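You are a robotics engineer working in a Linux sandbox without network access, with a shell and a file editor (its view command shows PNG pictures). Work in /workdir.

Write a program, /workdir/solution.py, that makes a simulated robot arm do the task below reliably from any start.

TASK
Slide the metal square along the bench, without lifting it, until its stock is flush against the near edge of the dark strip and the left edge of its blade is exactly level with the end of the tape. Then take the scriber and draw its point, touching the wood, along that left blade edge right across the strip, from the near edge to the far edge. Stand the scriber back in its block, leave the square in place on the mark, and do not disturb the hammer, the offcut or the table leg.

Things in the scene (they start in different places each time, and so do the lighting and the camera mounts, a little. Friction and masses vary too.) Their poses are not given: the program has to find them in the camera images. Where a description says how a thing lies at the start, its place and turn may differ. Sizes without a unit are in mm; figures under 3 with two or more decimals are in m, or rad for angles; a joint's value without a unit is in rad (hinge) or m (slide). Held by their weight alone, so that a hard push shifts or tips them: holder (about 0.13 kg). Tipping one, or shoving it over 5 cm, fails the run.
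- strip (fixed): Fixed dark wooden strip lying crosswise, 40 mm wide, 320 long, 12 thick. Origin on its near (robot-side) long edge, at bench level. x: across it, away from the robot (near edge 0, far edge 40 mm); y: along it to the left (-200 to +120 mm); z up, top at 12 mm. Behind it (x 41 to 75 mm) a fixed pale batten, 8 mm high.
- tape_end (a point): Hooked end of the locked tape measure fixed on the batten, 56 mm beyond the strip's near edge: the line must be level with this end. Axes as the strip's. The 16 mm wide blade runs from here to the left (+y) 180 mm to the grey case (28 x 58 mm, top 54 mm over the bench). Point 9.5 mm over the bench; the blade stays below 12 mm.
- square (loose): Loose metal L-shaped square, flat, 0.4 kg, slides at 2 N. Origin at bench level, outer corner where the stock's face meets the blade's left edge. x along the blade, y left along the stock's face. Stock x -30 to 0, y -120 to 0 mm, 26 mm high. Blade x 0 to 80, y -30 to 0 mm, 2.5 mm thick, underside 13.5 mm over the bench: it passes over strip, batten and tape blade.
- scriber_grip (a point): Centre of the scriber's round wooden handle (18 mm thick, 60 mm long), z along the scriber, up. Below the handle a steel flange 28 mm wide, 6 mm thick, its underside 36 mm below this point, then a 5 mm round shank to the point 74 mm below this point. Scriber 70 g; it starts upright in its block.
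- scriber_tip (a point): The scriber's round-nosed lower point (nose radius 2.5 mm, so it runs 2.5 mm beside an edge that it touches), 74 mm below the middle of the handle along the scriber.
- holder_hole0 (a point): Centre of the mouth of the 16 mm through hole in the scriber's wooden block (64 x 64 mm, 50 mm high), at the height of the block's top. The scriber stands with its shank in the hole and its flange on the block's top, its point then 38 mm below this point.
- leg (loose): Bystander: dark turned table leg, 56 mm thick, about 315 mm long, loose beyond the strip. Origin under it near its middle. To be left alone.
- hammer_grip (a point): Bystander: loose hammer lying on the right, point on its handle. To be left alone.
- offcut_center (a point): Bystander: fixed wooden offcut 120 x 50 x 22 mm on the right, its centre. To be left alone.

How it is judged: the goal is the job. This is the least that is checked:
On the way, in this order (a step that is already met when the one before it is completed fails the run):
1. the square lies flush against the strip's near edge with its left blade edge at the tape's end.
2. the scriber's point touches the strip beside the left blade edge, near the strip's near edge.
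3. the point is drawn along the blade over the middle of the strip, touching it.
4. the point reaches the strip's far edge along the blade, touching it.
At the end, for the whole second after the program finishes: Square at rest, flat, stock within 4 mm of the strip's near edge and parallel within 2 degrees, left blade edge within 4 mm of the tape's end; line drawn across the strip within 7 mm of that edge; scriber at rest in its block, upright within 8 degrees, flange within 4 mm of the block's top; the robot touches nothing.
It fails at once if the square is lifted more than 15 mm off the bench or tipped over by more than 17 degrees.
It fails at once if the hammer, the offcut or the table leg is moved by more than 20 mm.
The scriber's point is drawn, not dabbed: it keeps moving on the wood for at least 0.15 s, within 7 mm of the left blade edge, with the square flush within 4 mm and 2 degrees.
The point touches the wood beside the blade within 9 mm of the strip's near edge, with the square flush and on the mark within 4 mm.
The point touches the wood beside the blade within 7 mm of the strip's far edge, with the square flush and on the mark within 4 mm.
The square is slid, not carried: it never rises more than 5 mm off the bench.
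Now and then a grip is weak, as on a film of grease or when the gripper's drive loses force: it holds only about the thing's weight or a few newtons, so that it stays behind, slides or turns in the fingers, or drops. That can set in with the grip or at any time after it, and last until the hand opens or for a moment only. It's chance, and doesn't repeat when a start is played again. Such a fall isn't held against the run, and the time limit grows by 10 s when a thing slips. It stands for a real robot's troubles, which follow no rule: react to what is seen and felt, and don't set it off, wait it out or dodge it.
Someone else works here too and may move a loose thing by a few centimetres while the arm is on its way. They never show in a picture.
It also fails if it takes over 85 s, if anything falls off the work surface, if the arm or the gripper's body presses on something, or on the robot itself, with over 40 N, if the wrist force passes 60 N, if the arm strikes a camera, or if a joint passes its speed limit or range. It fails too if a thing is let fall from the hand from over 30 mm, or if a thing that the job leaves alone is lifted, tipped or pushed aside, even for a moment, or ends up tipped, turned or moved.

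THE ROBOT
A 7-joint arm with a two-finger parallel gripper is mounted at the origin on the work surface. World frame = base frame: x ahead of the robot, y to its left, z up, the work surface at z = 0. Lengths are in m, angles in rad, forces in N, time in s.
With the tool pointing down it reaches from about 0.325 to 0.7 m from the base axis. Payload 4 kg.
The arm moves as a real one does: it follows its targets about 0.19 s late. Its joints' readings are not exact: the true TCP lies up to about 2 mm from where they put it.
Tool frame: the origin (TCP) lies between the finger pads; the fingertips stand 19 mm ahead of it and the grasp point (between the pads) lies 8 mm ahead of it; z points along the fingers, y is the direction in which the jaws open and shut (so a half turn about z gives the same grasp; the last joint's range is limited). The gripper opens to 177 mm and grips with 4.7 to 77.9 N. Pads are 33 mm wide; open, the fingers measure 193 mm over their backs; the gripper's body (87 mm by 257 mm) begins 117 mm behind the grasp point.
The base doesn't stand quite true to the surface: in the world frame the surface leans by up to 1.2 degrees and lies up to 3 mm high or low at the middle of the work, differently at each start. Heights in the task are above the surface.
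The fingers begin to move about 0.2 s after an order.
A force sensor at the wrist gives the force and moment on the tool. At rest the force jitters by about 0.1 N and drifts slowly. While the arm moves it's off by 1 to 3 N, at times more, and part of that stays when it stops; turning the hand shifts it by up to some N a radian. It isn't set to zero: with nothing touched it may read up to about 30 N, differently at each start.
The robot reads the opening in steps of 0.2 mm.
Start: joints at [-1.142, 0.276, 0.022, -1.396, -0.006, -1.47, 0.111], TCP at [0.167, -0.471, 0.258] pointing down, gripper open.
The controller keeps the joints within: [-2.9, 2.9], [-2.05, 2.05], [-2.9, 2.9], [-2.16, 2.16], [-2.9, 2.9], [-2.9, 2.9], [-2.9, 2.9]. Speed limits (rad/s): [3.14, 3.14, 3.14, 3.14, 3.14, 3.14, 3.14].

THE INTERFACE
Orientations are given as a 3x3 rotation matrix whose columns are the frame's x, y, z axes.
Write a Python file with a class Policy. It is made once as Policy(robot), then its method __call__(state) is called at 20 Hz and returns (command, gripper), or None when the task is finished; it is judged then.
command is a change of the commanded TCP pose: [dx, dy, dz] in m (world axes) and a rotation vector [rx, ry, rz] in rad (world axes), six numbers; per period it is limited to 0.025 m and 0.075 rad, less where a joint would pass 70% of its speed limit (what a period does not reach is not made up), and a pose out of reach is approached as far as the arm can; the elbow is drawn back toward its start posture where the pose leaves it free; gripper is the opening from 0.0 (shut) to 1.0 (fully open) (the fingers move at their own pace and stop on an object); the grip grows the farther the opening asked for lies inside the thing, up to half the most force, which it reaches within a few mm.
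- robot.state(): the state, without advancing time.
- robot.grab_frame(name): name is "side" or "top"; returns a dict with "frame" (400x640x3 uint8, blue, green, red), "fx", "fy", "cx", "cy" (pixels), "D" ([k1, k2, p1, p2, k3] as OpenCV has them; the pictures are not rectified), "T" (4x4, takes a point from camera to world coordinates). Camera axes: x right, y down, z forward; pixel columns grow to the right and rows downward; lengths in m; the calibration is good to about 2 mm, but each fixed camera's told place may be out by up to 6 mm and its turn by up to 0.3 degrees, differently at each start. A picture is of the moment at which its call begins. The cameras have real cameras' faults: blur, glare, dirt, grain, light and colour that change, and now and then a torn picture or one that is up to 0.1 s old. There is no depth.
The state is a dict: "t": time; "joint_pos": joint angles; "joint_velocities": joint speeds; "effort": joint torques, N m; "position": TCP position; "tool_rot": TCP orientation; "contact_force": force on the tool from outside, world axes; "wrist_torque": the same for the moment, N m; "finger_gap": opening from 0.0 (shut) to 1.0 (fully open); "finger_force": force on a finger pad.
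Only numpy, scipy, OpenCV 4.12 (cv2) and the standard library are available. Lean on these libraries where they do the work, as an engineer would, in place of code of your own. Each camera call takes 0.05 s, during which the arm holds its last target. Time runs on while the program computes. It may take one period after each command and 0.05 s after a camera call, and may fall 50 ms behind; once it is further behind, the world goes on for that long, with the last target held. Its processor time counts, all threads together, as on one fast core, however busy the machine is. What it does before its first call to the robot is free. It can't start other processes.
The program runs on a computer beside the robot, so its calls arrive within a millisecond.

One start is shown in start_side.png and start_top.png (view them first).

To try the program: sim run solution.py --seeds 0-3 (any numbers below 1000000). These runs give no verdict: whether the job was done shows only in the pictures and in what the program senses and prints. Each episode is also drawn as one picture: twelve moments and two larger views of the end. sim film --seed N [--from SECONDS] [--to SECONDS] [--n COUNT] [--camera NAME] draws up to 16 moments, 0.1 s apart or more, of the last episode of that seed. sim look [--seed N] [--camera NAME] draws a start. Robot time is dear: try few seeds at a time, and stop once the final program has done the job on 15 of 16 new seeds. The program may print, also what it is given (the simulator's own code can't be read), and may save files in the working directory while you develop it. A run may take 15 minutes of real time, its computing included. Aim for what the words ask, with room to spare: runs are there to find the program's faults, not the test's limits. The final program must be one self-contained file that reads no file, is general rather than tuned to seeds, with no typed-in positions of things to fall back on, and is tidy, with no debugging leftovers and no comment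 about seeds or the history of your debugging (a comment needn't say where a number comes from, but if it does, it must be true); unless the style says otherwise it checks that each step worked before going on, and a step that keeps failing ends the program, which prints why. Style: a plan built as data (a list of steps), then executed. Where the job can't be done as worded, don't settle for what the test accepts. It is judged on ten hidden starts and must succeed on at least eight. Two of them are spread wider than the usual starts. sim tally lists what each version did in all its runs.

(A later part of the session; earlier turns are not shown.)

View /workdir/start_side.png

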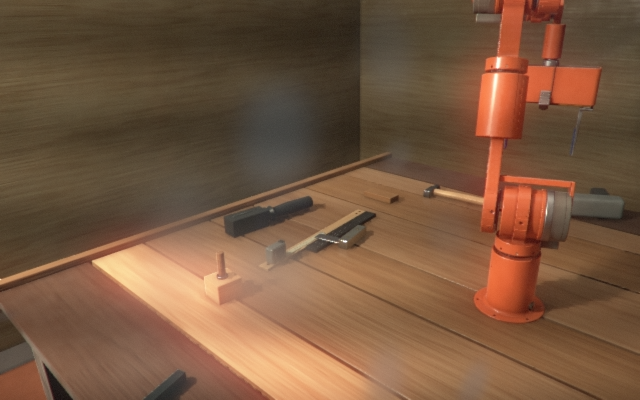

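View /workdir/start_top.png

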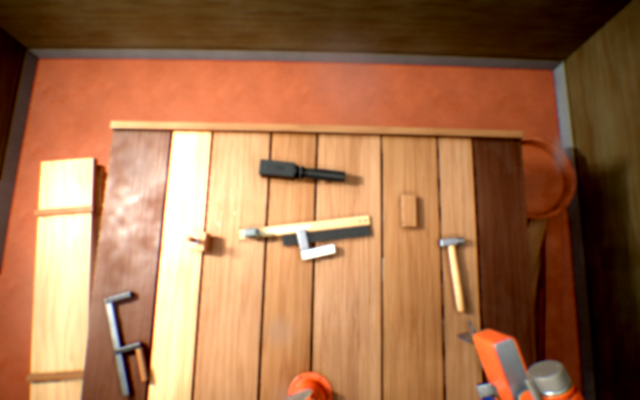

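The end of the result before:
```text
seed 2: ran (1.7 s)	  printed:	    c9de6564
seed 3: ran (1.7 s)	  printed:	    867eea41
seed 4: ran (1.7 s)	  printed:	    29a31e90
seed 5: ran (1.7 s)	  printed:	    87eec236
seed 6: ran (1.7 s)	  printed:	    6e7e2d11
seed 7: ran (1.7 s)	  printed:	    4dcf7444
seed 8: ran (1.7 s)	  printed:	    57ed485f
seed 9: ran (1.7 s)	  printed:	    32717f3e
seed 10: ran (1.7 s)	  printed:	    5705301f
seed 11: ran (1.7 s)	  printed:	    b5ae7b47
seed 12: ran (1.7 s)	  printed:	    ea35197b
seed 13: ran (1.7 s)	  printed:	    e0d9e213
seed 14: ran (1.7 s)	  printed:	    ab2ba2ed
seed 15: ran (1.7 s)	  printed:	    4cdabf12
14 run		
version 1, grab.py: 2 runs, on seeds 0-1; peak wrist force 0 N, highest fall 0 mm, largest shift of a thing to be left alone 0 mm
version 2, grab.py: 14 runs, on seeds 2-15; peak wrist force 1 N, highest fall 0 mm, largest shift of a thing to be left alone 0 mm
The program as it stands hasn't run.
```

```bash
cd /workdir; mv data/g_ba1ccd84.pkl data/s0.pkl; mv data/g_befe0304.pkl data/s1.pkl; grep -v peaks g.log | paste - - - | awk '/seed/{gsub(":","",$2); print "mv data/g_"$NF".pkl data/s"$2".pkl"}' | sh; cat > dv.py <<'E'
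import pickle,numpy as np,cv2
def load(i): return pickle.load(open(f'data/s{i}.pkl','rb'))
def proj(c,P):
    P=np.asarray(P,float);T=c['T'];q=(P-T[:3,3])@T[:3,:3];x=q[...,0]/q[...,2];y=q[...,1]/q[...,2];r=x*x+y*y;k=1+c['D'][0]*r
    return np.stack([c['fx']*x*k+c['cx'],c['fy']*y*k+c['cy']],-1)
def ortho(c,im,z,x0,x1,y0,y1,s):
    X,Y=np.meshgrid(np.arange(x1,x0,-s),np.arange(y1,y0,-s),indexing='ij')
    uv=proj(c,np.stack([X,Y,X*0+z],-1)).astype(np.float32)
    return cv2.remap(im,uv[...,0],uv[...,1],cv2.INTER_CUBIC)
def mean(fs): return np.mean([f['frame'] for f in fs],0).astype(np.uint8)
E
python3 -c "
from dv import *
for b in range(2):
  L=[]
  for i in range(8*b,8*b+8):
    st,fr=load(i);L.append(ortho(fr['top'][0],mean(fr['top']),.012,.3,.78,-.4,.55,.001))
  cv2.imwrite(f'z{b}.png',cv2.vconcat([cv2.hconcat(L[j:j+2]) for j in range(0,8,2)]))
  L=[]
  for i in range(8*b,8*b+8):
    st,fr=load(i);c=fr['side'][0];u,v=proj(c,[.52,.15,.02]).astype(int);L.append(cv2.resize(mean(fr['side'])[v-60:v+70,u-130:u+130],None,fx=3.7,fy=3.7,interpolation=cv2.INTER_CUBIC))
  cv2.imwrite(f'y{b}.png',cv2.vconcat([cv2.hconcat(L[j:j+2]) for j in range(0,8,2)]))
"
```

View /workdir/z0.png

View /workdir/z1.png

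View /workdir/y0.png

View /workdir/y1.png

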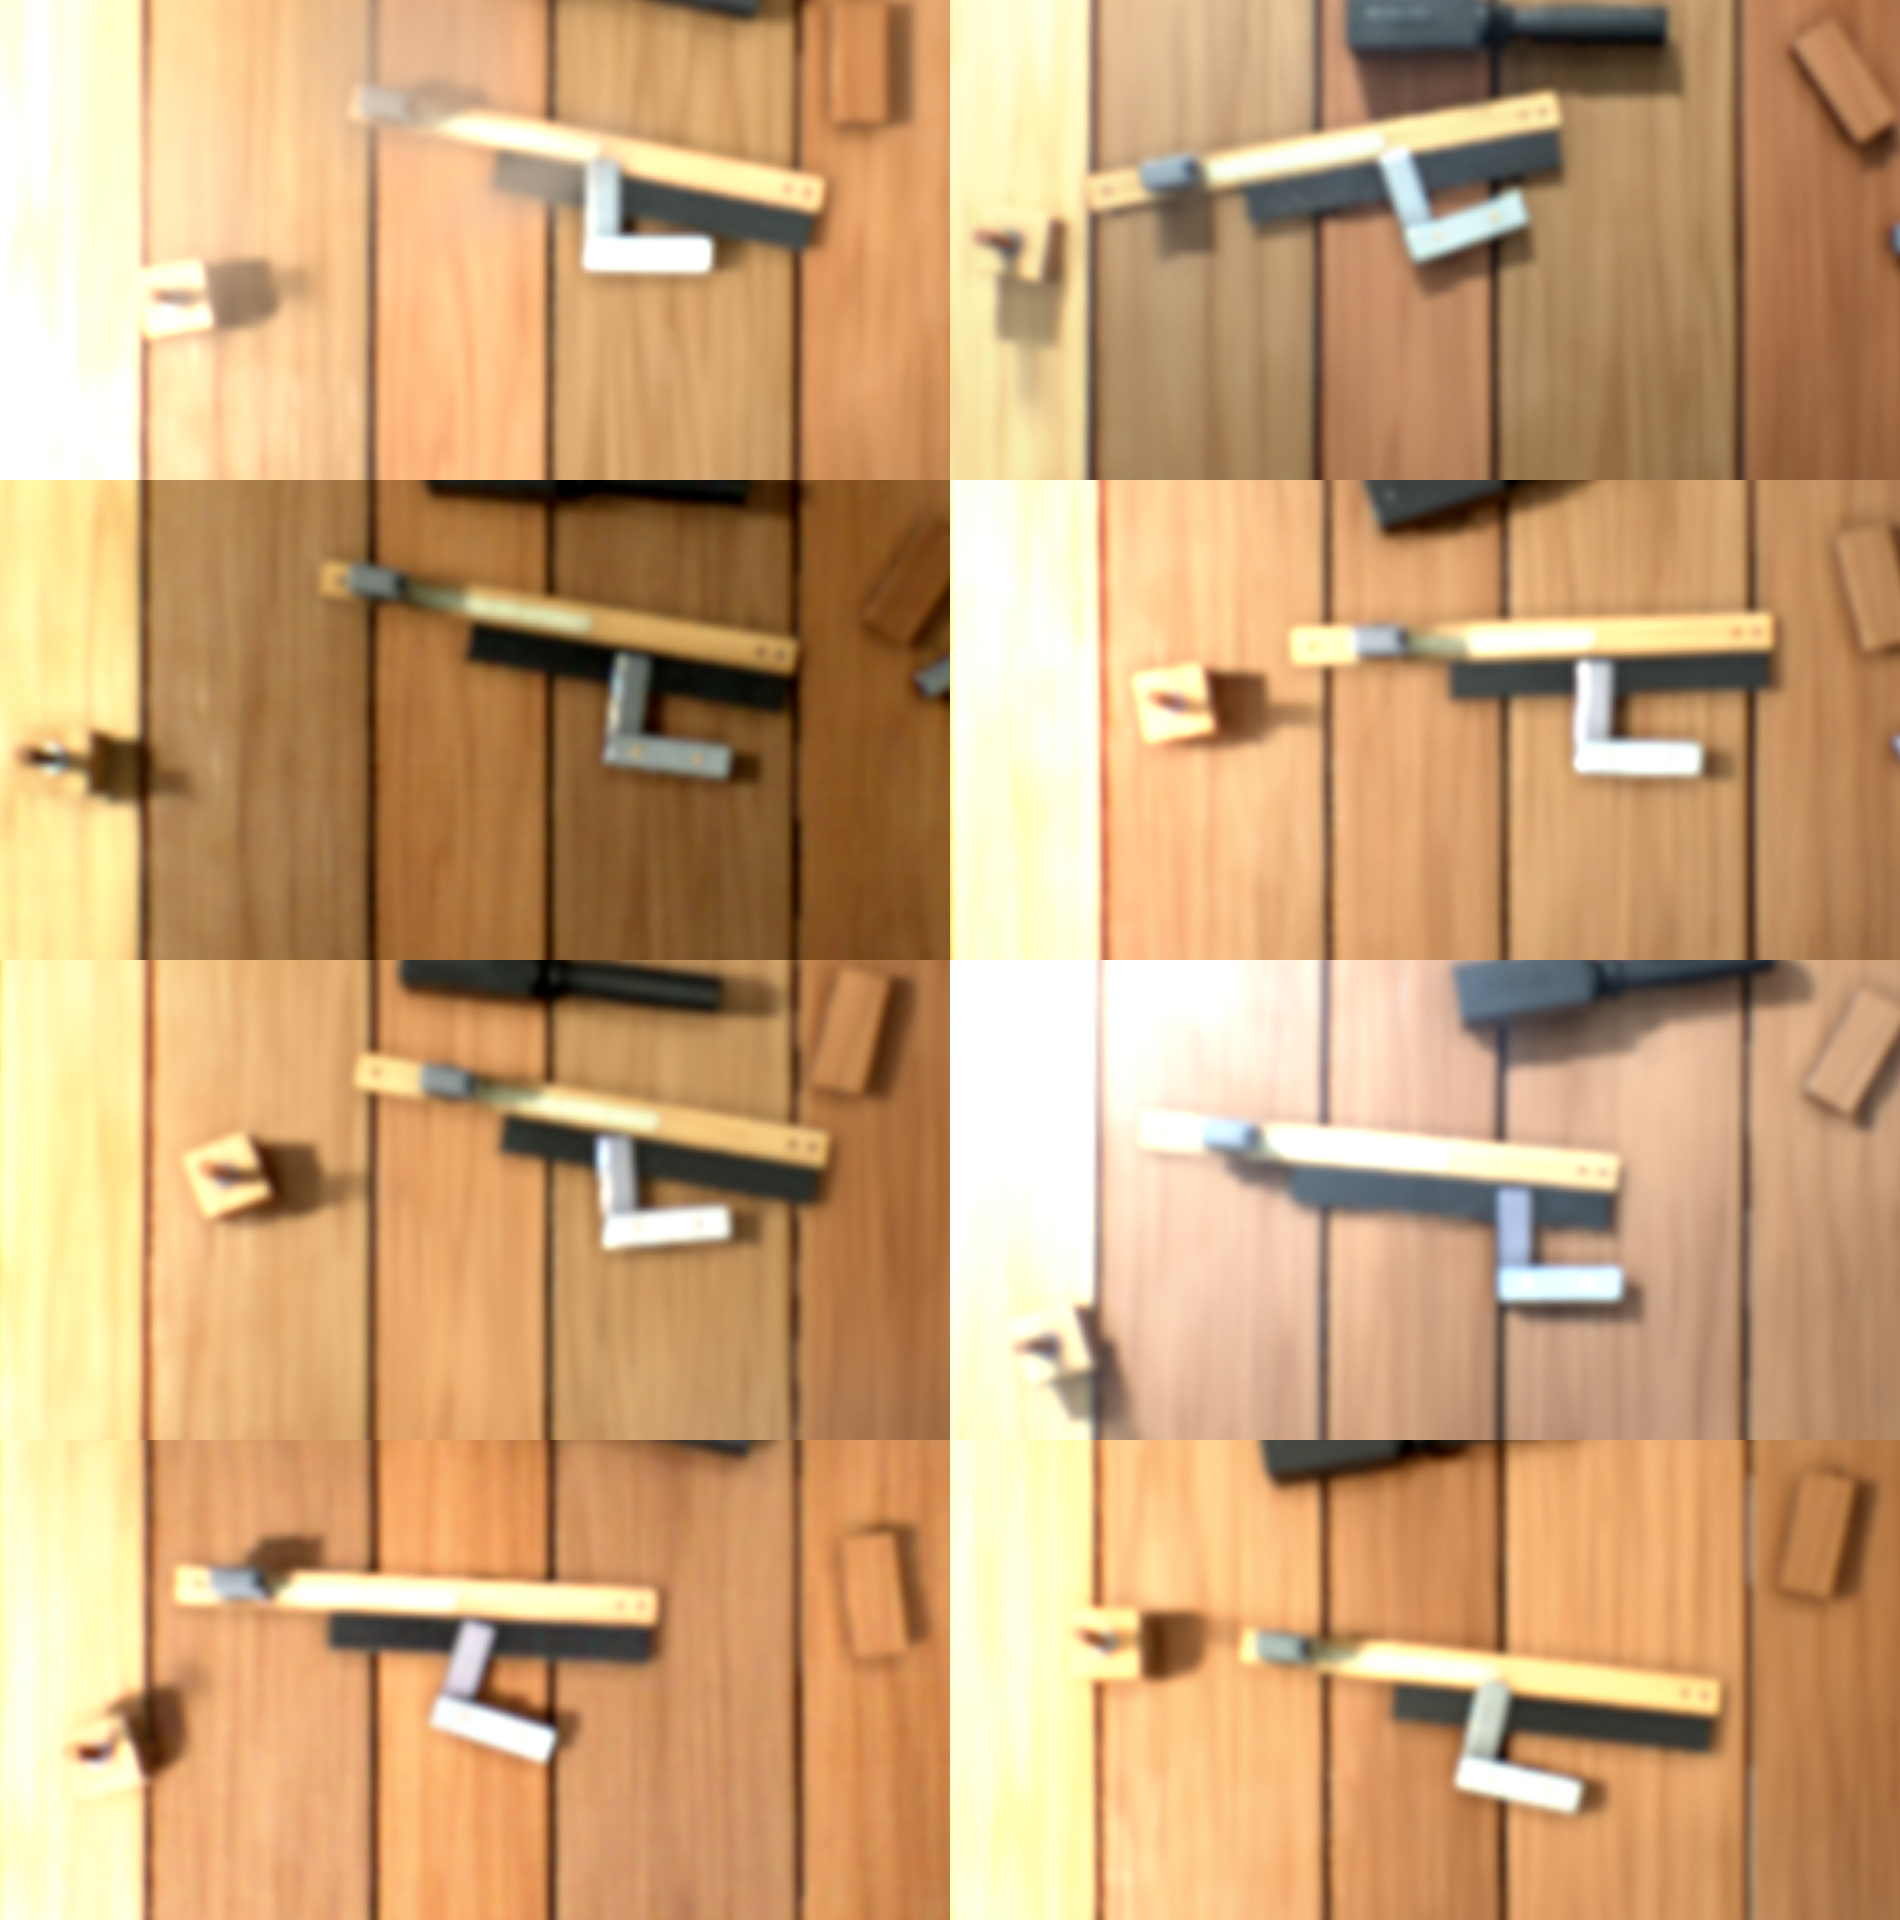

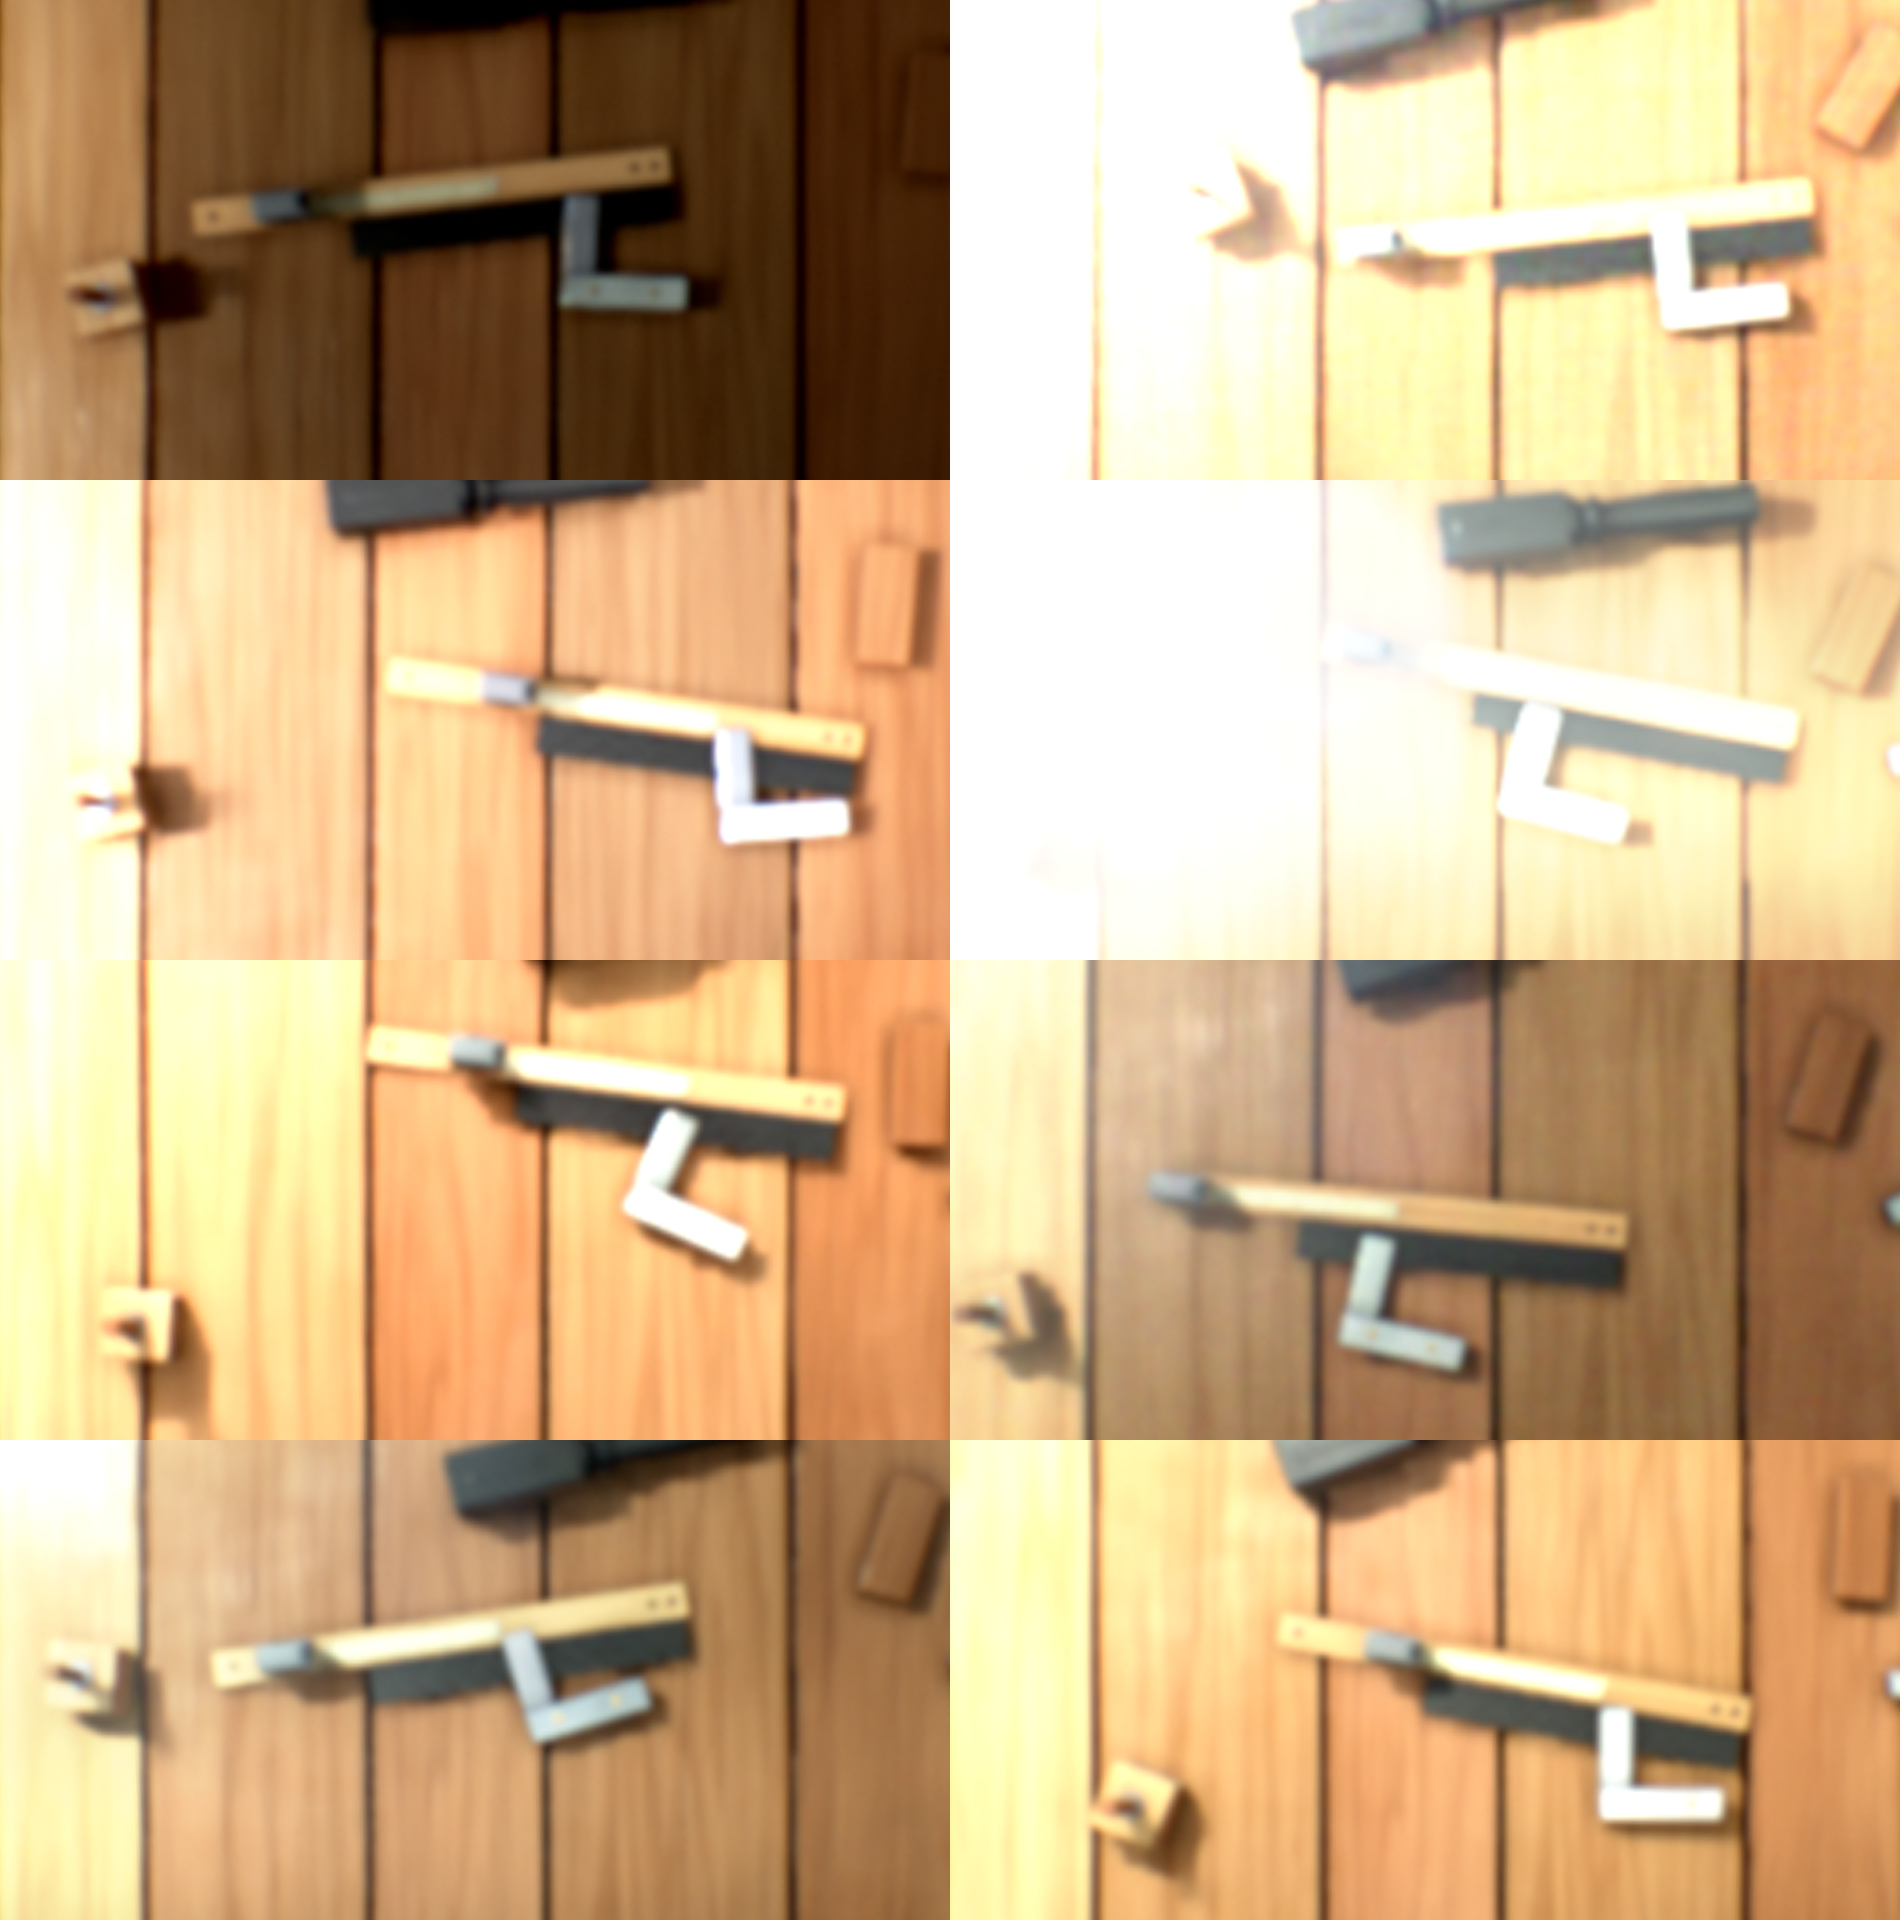

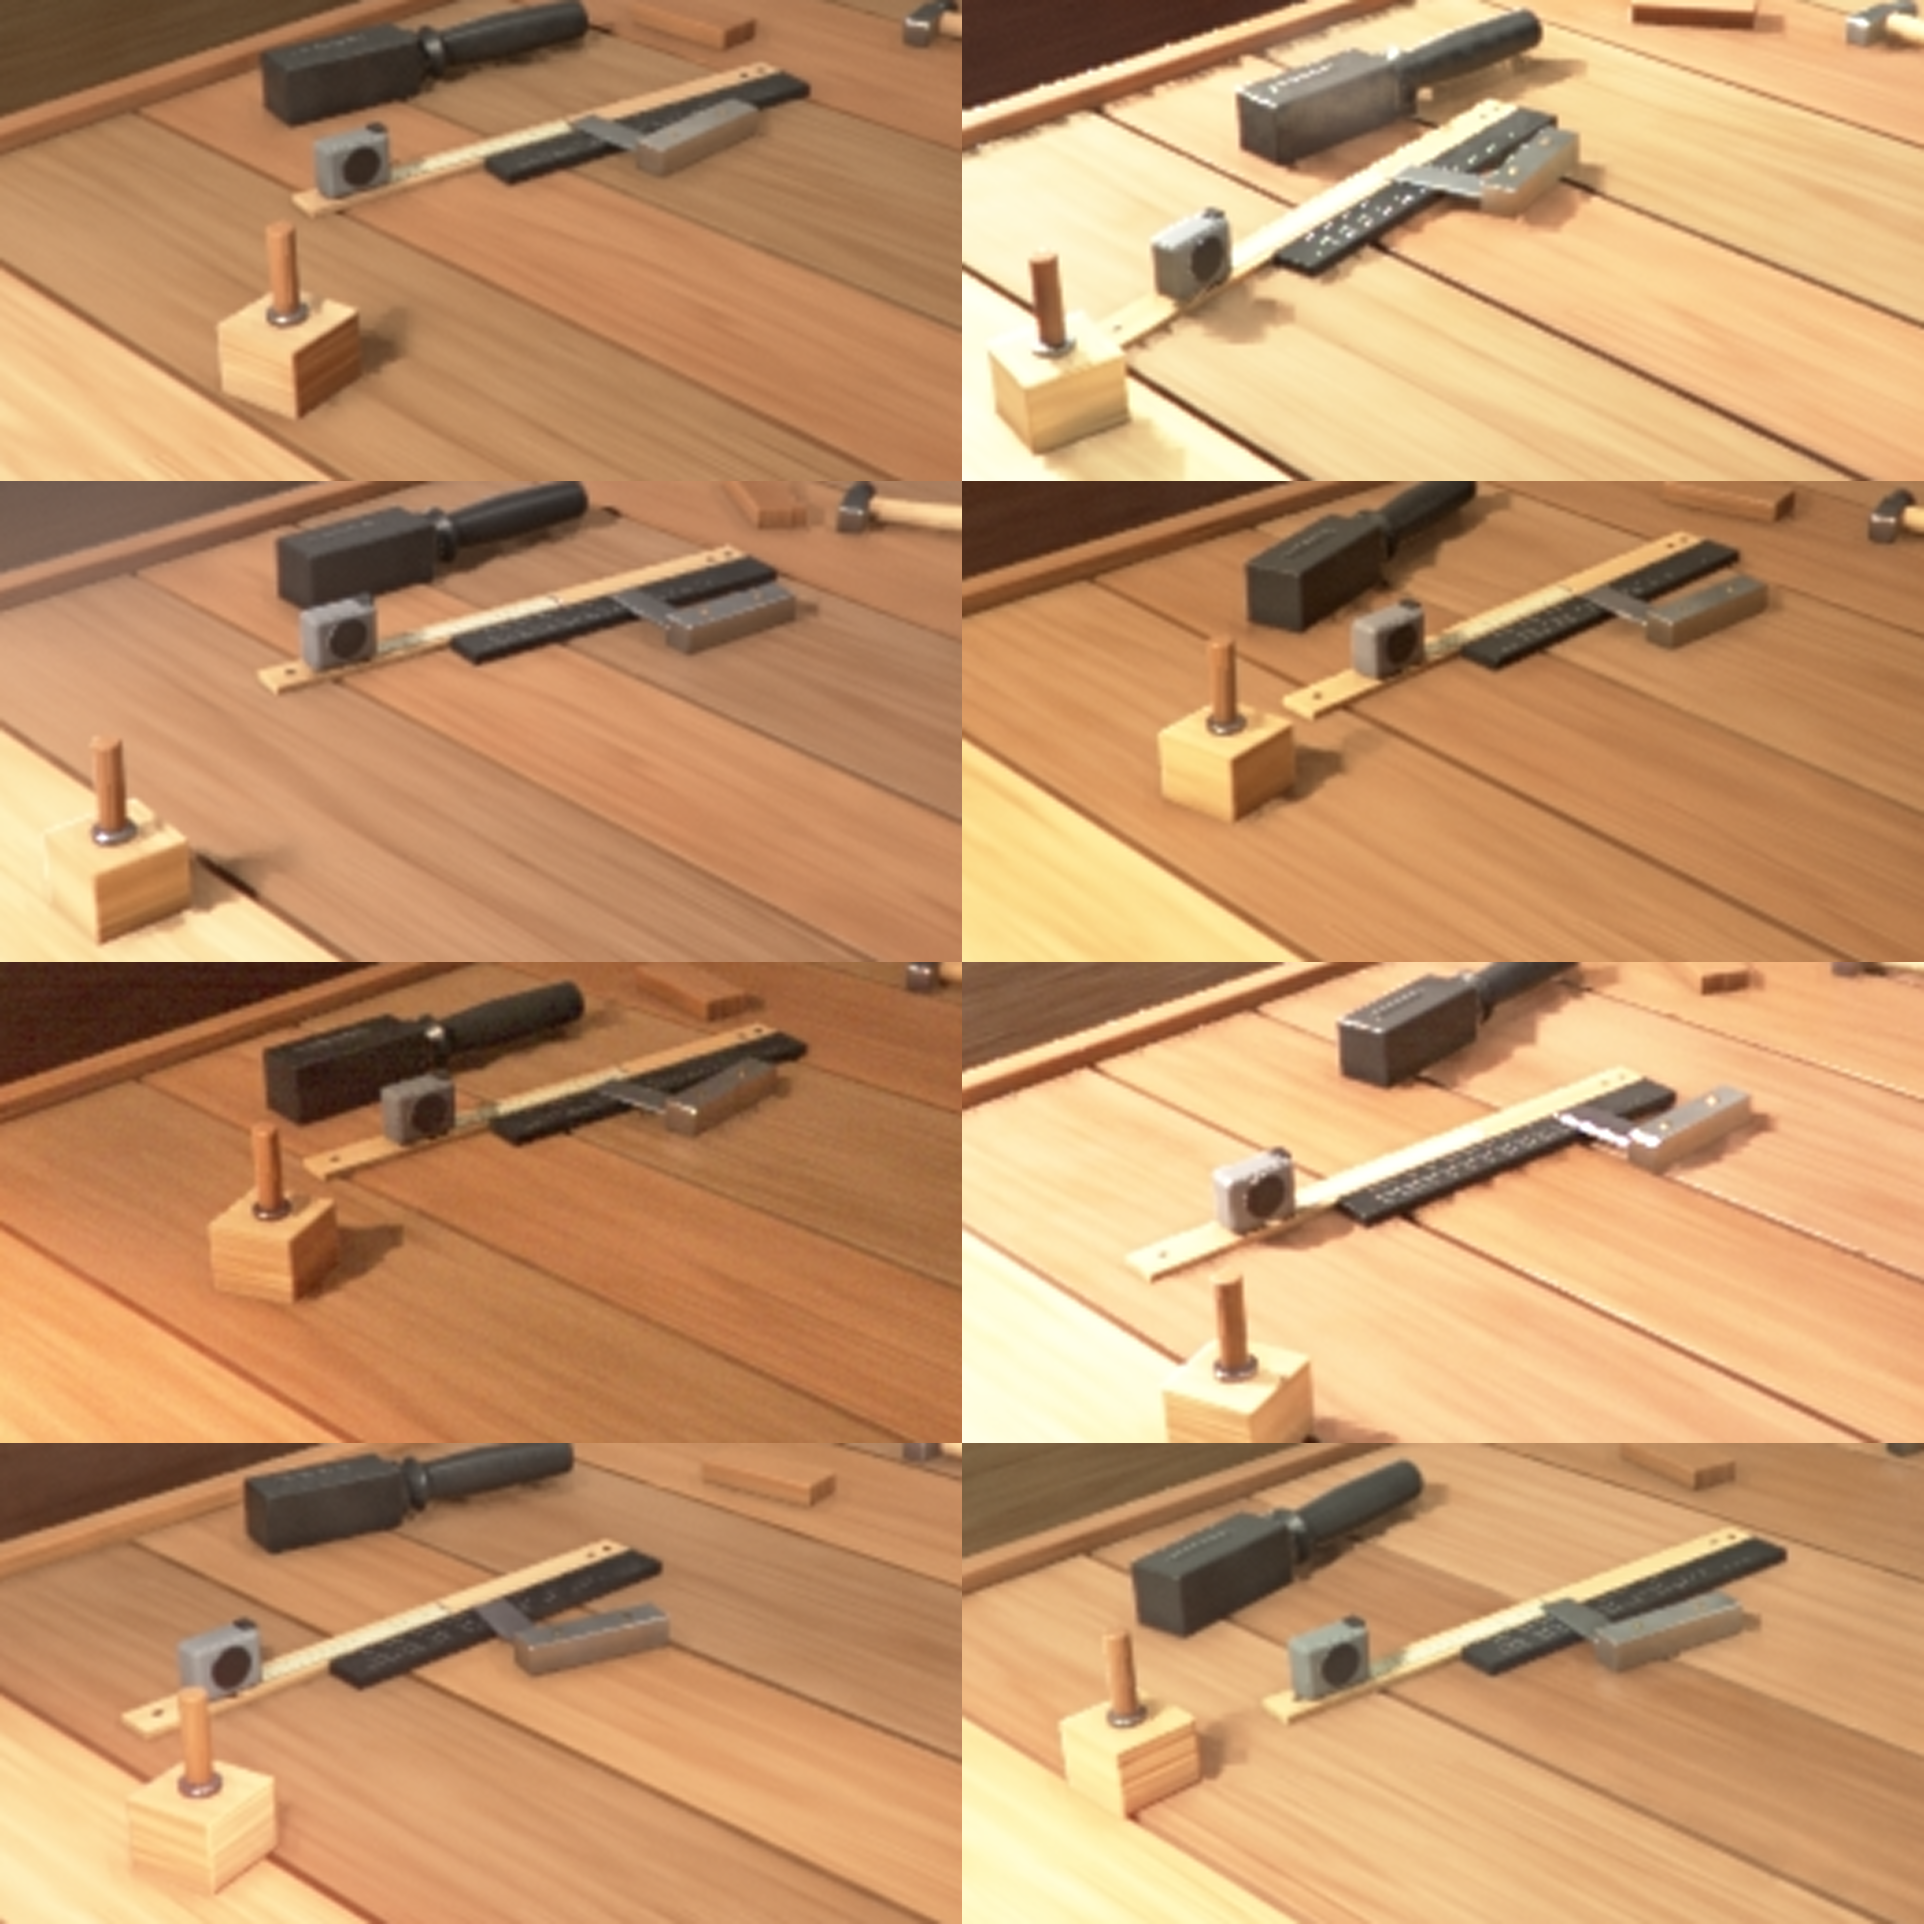

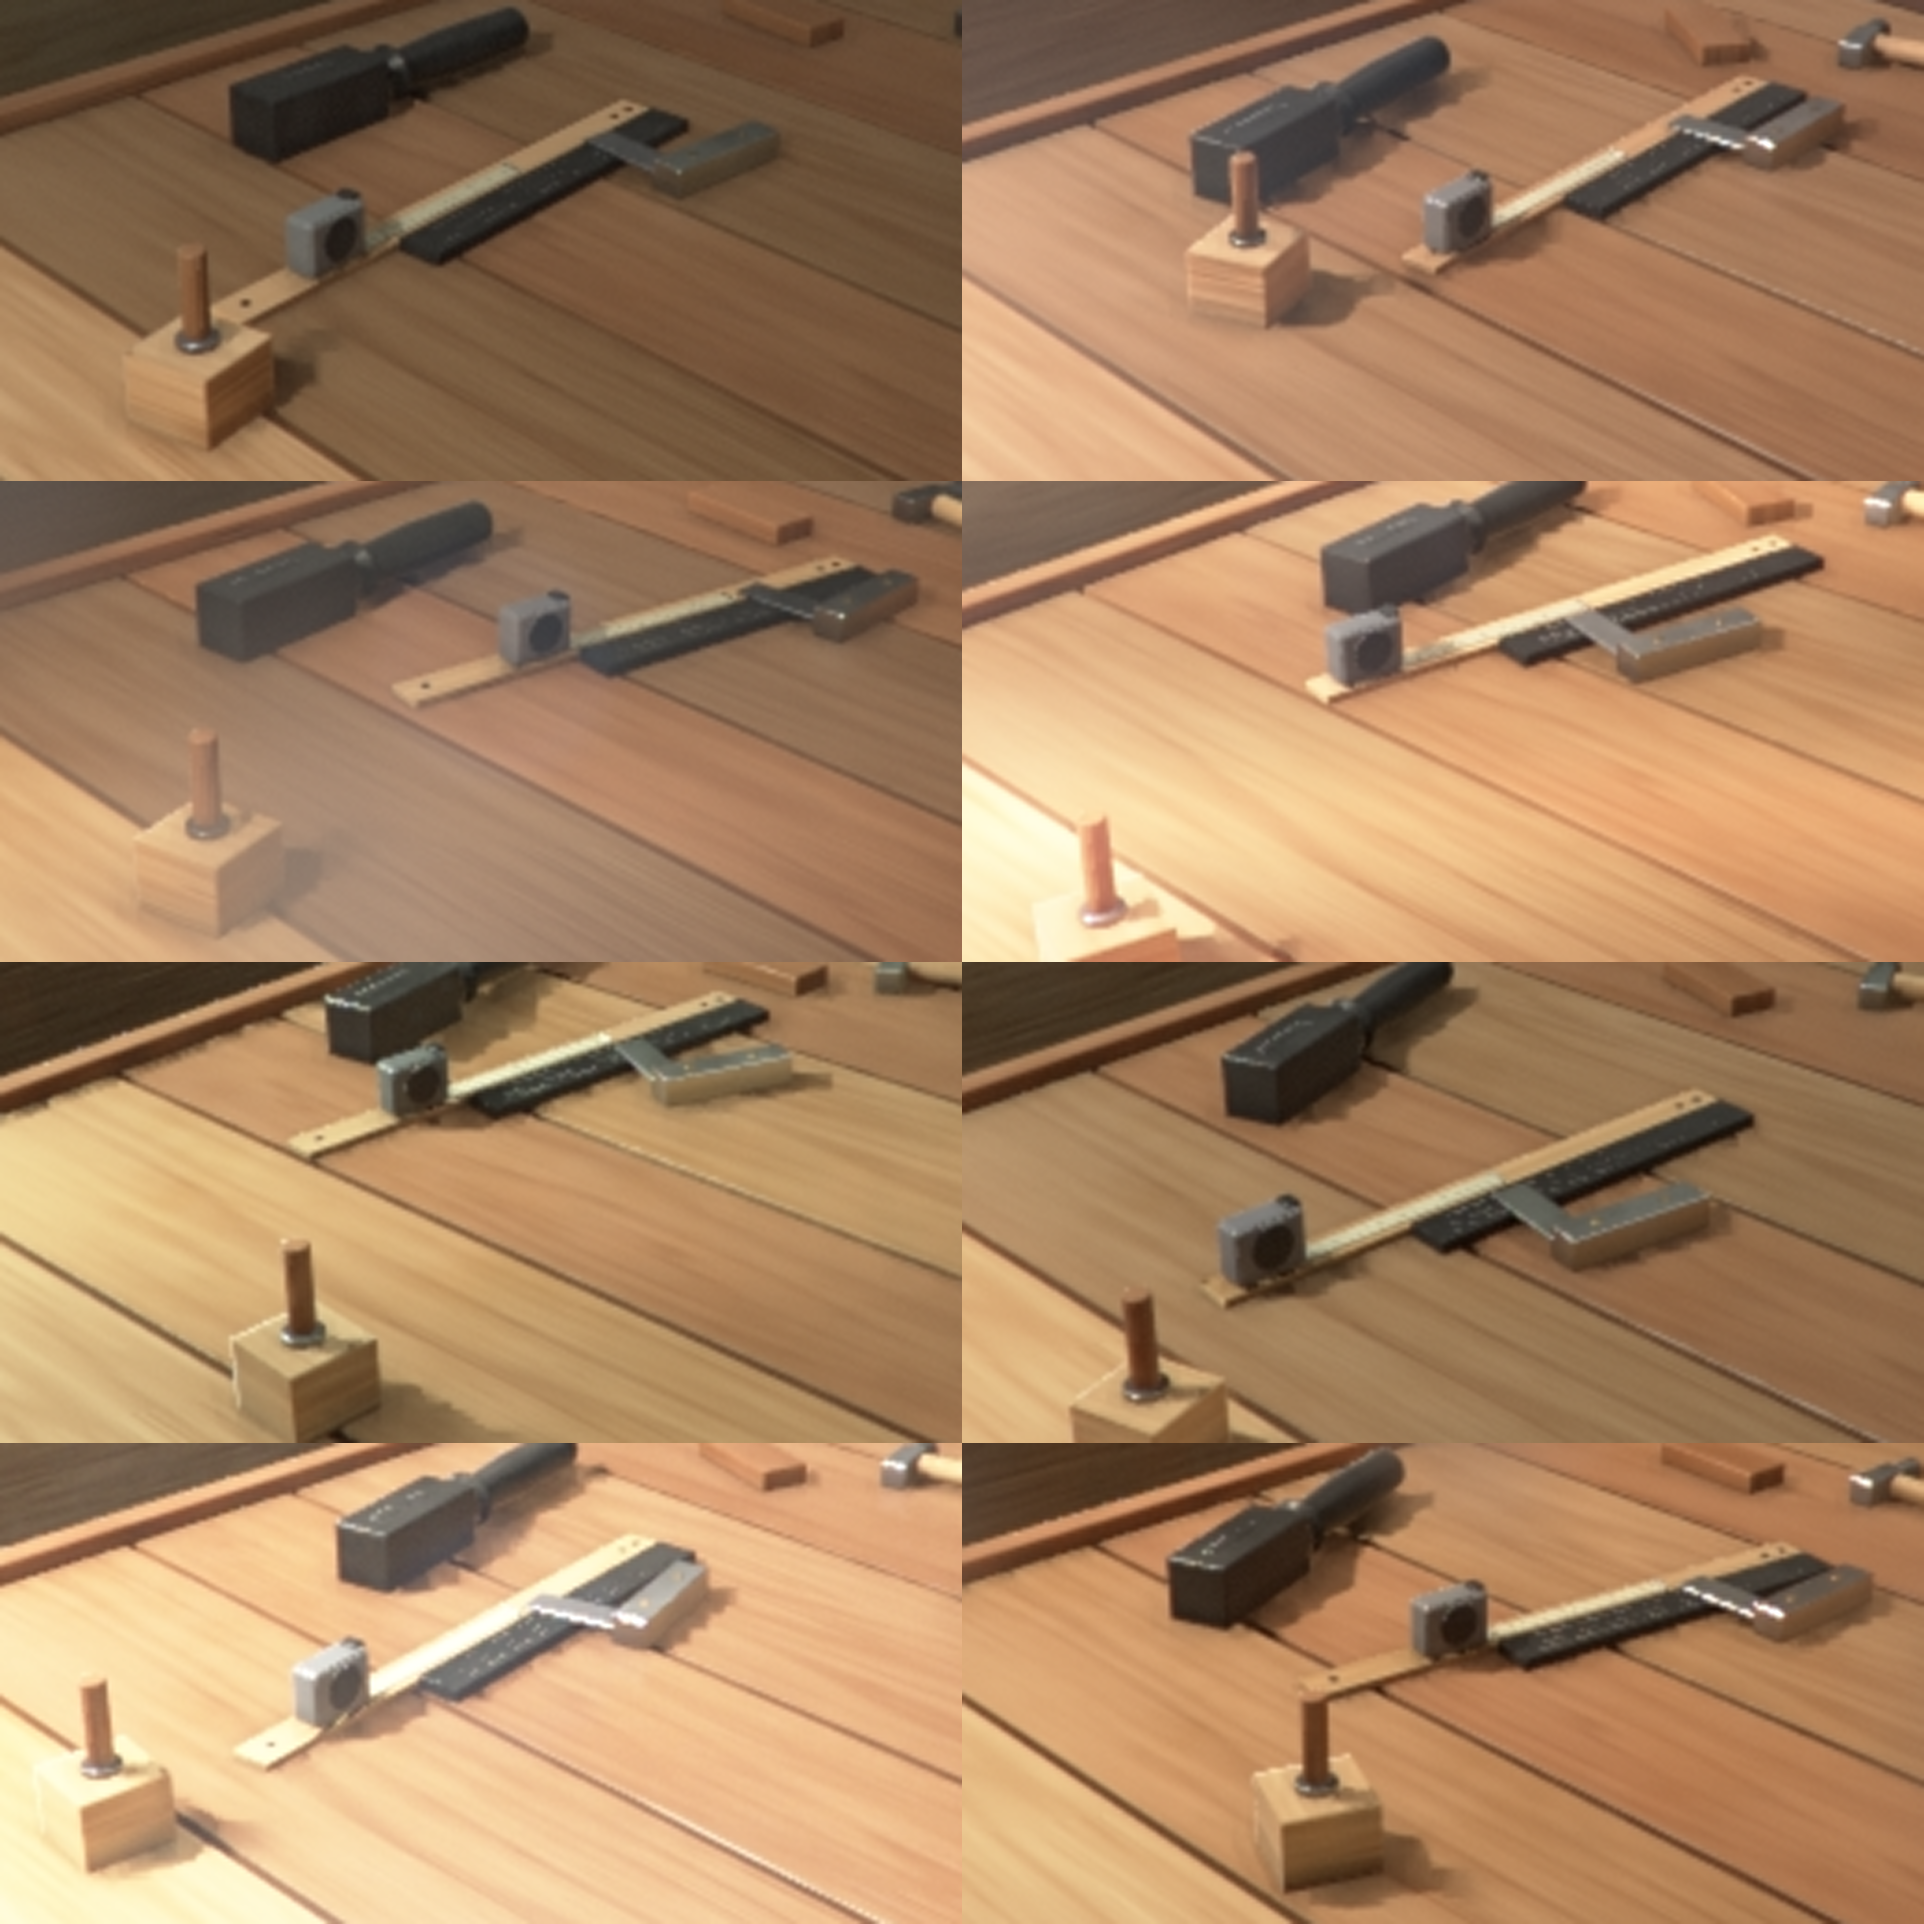

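```bash
cd /workdir; cat > exp1.py <<'E'
import numpy as np, pickle
from scipy.spatial.transform import Rotation as Ro
RD=np.array([[1,0,0],[0,-1,0],[0,0,-1.]])
class Policy:
    def __init__(s, robot):
        s.r=robot; s.g=s.run(); s.log=[]; s.grip=1.; s.fr=[]; s.tag=''
    def __call__(s, st):
        s.st=st
        if not s.log: s.p=st['position'].copy(); s.R=st['tool_rot'].copy(); s.log.append(None)
        try: p,R=next(s.g)
        except StopIteration:
            pickle.dump((s.log[1:],s.fr),open('data/exp1.pkl','wb')); return None
        c=np.r_[p-s.p,Ro.from_matrix(R@s.R.T).as_rotvec()]; s.p=p.copy(); s.R=R
        s.log.append(dict(st,cmd=p.copy(),Rc=R,grip=s.grip,tag=s.tag))
        return c,s.grip
    def mv(s,p,T,R=RD):
        p0=s.p.copy();R0=s.R; rv=Ro.from_matrix(R@R0.T).as_rotvec(); n=int(T*20)
        for i in range(1,n+1):
            u=i/n;u=u*u*(3-2*u); yield p0+(np.array(p)-p0)*u, Ro.from_rotvec(rv*u).as_matrix()@R0
    def w(s,T):
        for i in range(int(T*20)): yield s.p,s.R
    def touch(s,v,th):
        f0=s.st['contact_force'][2]
        while s.st['contact_force'][2]-f0<th and s.p[2]>0.0: yield s.p+[0,0,-v/20],s.R
    def snap(s): s.fr.append((s.st,s.r.grab_frame('side'),s.r.grab_frame('top')))
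    def run(s):
        s.tag='go'; yield from s.mv([.42,.12,.12],2.2); yield from s.w(.8); s.snap()
        s.tag='close'; s.grip=0; yield from s.w(2); s.snap()
        s.tag='down'; yield from s.mv([.42,.12,.035],.8); yield from s.w(.6)
        s.tag='t20'; yield from s.touch(.02,3); yield from s.w(.6); s.snap()
        s.tag='up'; yield from s.mv(s.p+[0,0,.01],.3); yield from s.w(.5)
        s.tag='t8'; yield from s.touch(.008,2); yield from s.w(.6)
        s.tag='slide'; yield from s.mv(s.p+[.03,0,0],1.5); yield from s.w(.4)
        s.tag='up'; yield from s.mv(s.p+[0,0,.01],.3); yield from s.w(.5)
        s.tag='free'
        for d in ([.01,0,0],[-.01,0,0],[0,.01,0],[0,-.01,0]):
            for i in range(20): yield s.p+np.array(d)/20,s.R
        s.tag='far'; s.grip=.3; yield from s.mv([.45,.15,.2],1); yield from s.mv([.64,.42,.16],1.5); yield from s.w(.8); s.snap()
        yield from s.mv([.64,.42,.07],.8); yield from s.w(.6)
E
sim run exp1.py --seeds 12; python3 -c "
import pickle,numpy as np,cv2
from scipy.spatial.transform import Rotation as Ro
np.set_printoptions(precision=1,suppress=True,linewidth=200)
L,F=pickle.load(open('data/exp1.pkl','rb'))
for i,l in enumerate(L):
  if l['tag'] in('t20','t8') or i%2==0: print('%.2f'%l['t'],l['tag'],l['position']*1e3,(l['cmd']-l['position'])*1e3,l['contact_force'],'%.1f %.1f'%(l['finger_gap']*177,l['finger_force']),Ro.from_matrix(l['Rc']@l['tool_rot'].T).as_rotvec()*1e3)
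print(L[-1]['joint_pos'].round(2).tolist())
cv2.imwrite('z.png',cv2.vconcat([cv2.hconcat([f[1]['frame'],f[2]['frame']]) for f in F]))
"
```

View /workdir/z.png

```text
seed 12: stopped at 11.82 s: the force at the wrist passed 60 N (11.82 s)
  peaks (forces smoothed over 0.04 s; joint_speed as a share of its limit): {'wrist_N': 60.52, 'joint_speed': 0.26}
seed 12 drawn, picture: /workdir/pics/film_17_12.png
1 run
Traceback (most recent call last):
  File "<string>", line 5, in <module>
    L,F=pickle.load(open('data/exp1.pkl','rb'))
                    ~~~~^^^^^^^^^^^^^^^^^^^^^^
FileNotFoundError: [Errno 2] No such file or directory: 'data/exp1.pkl'
```

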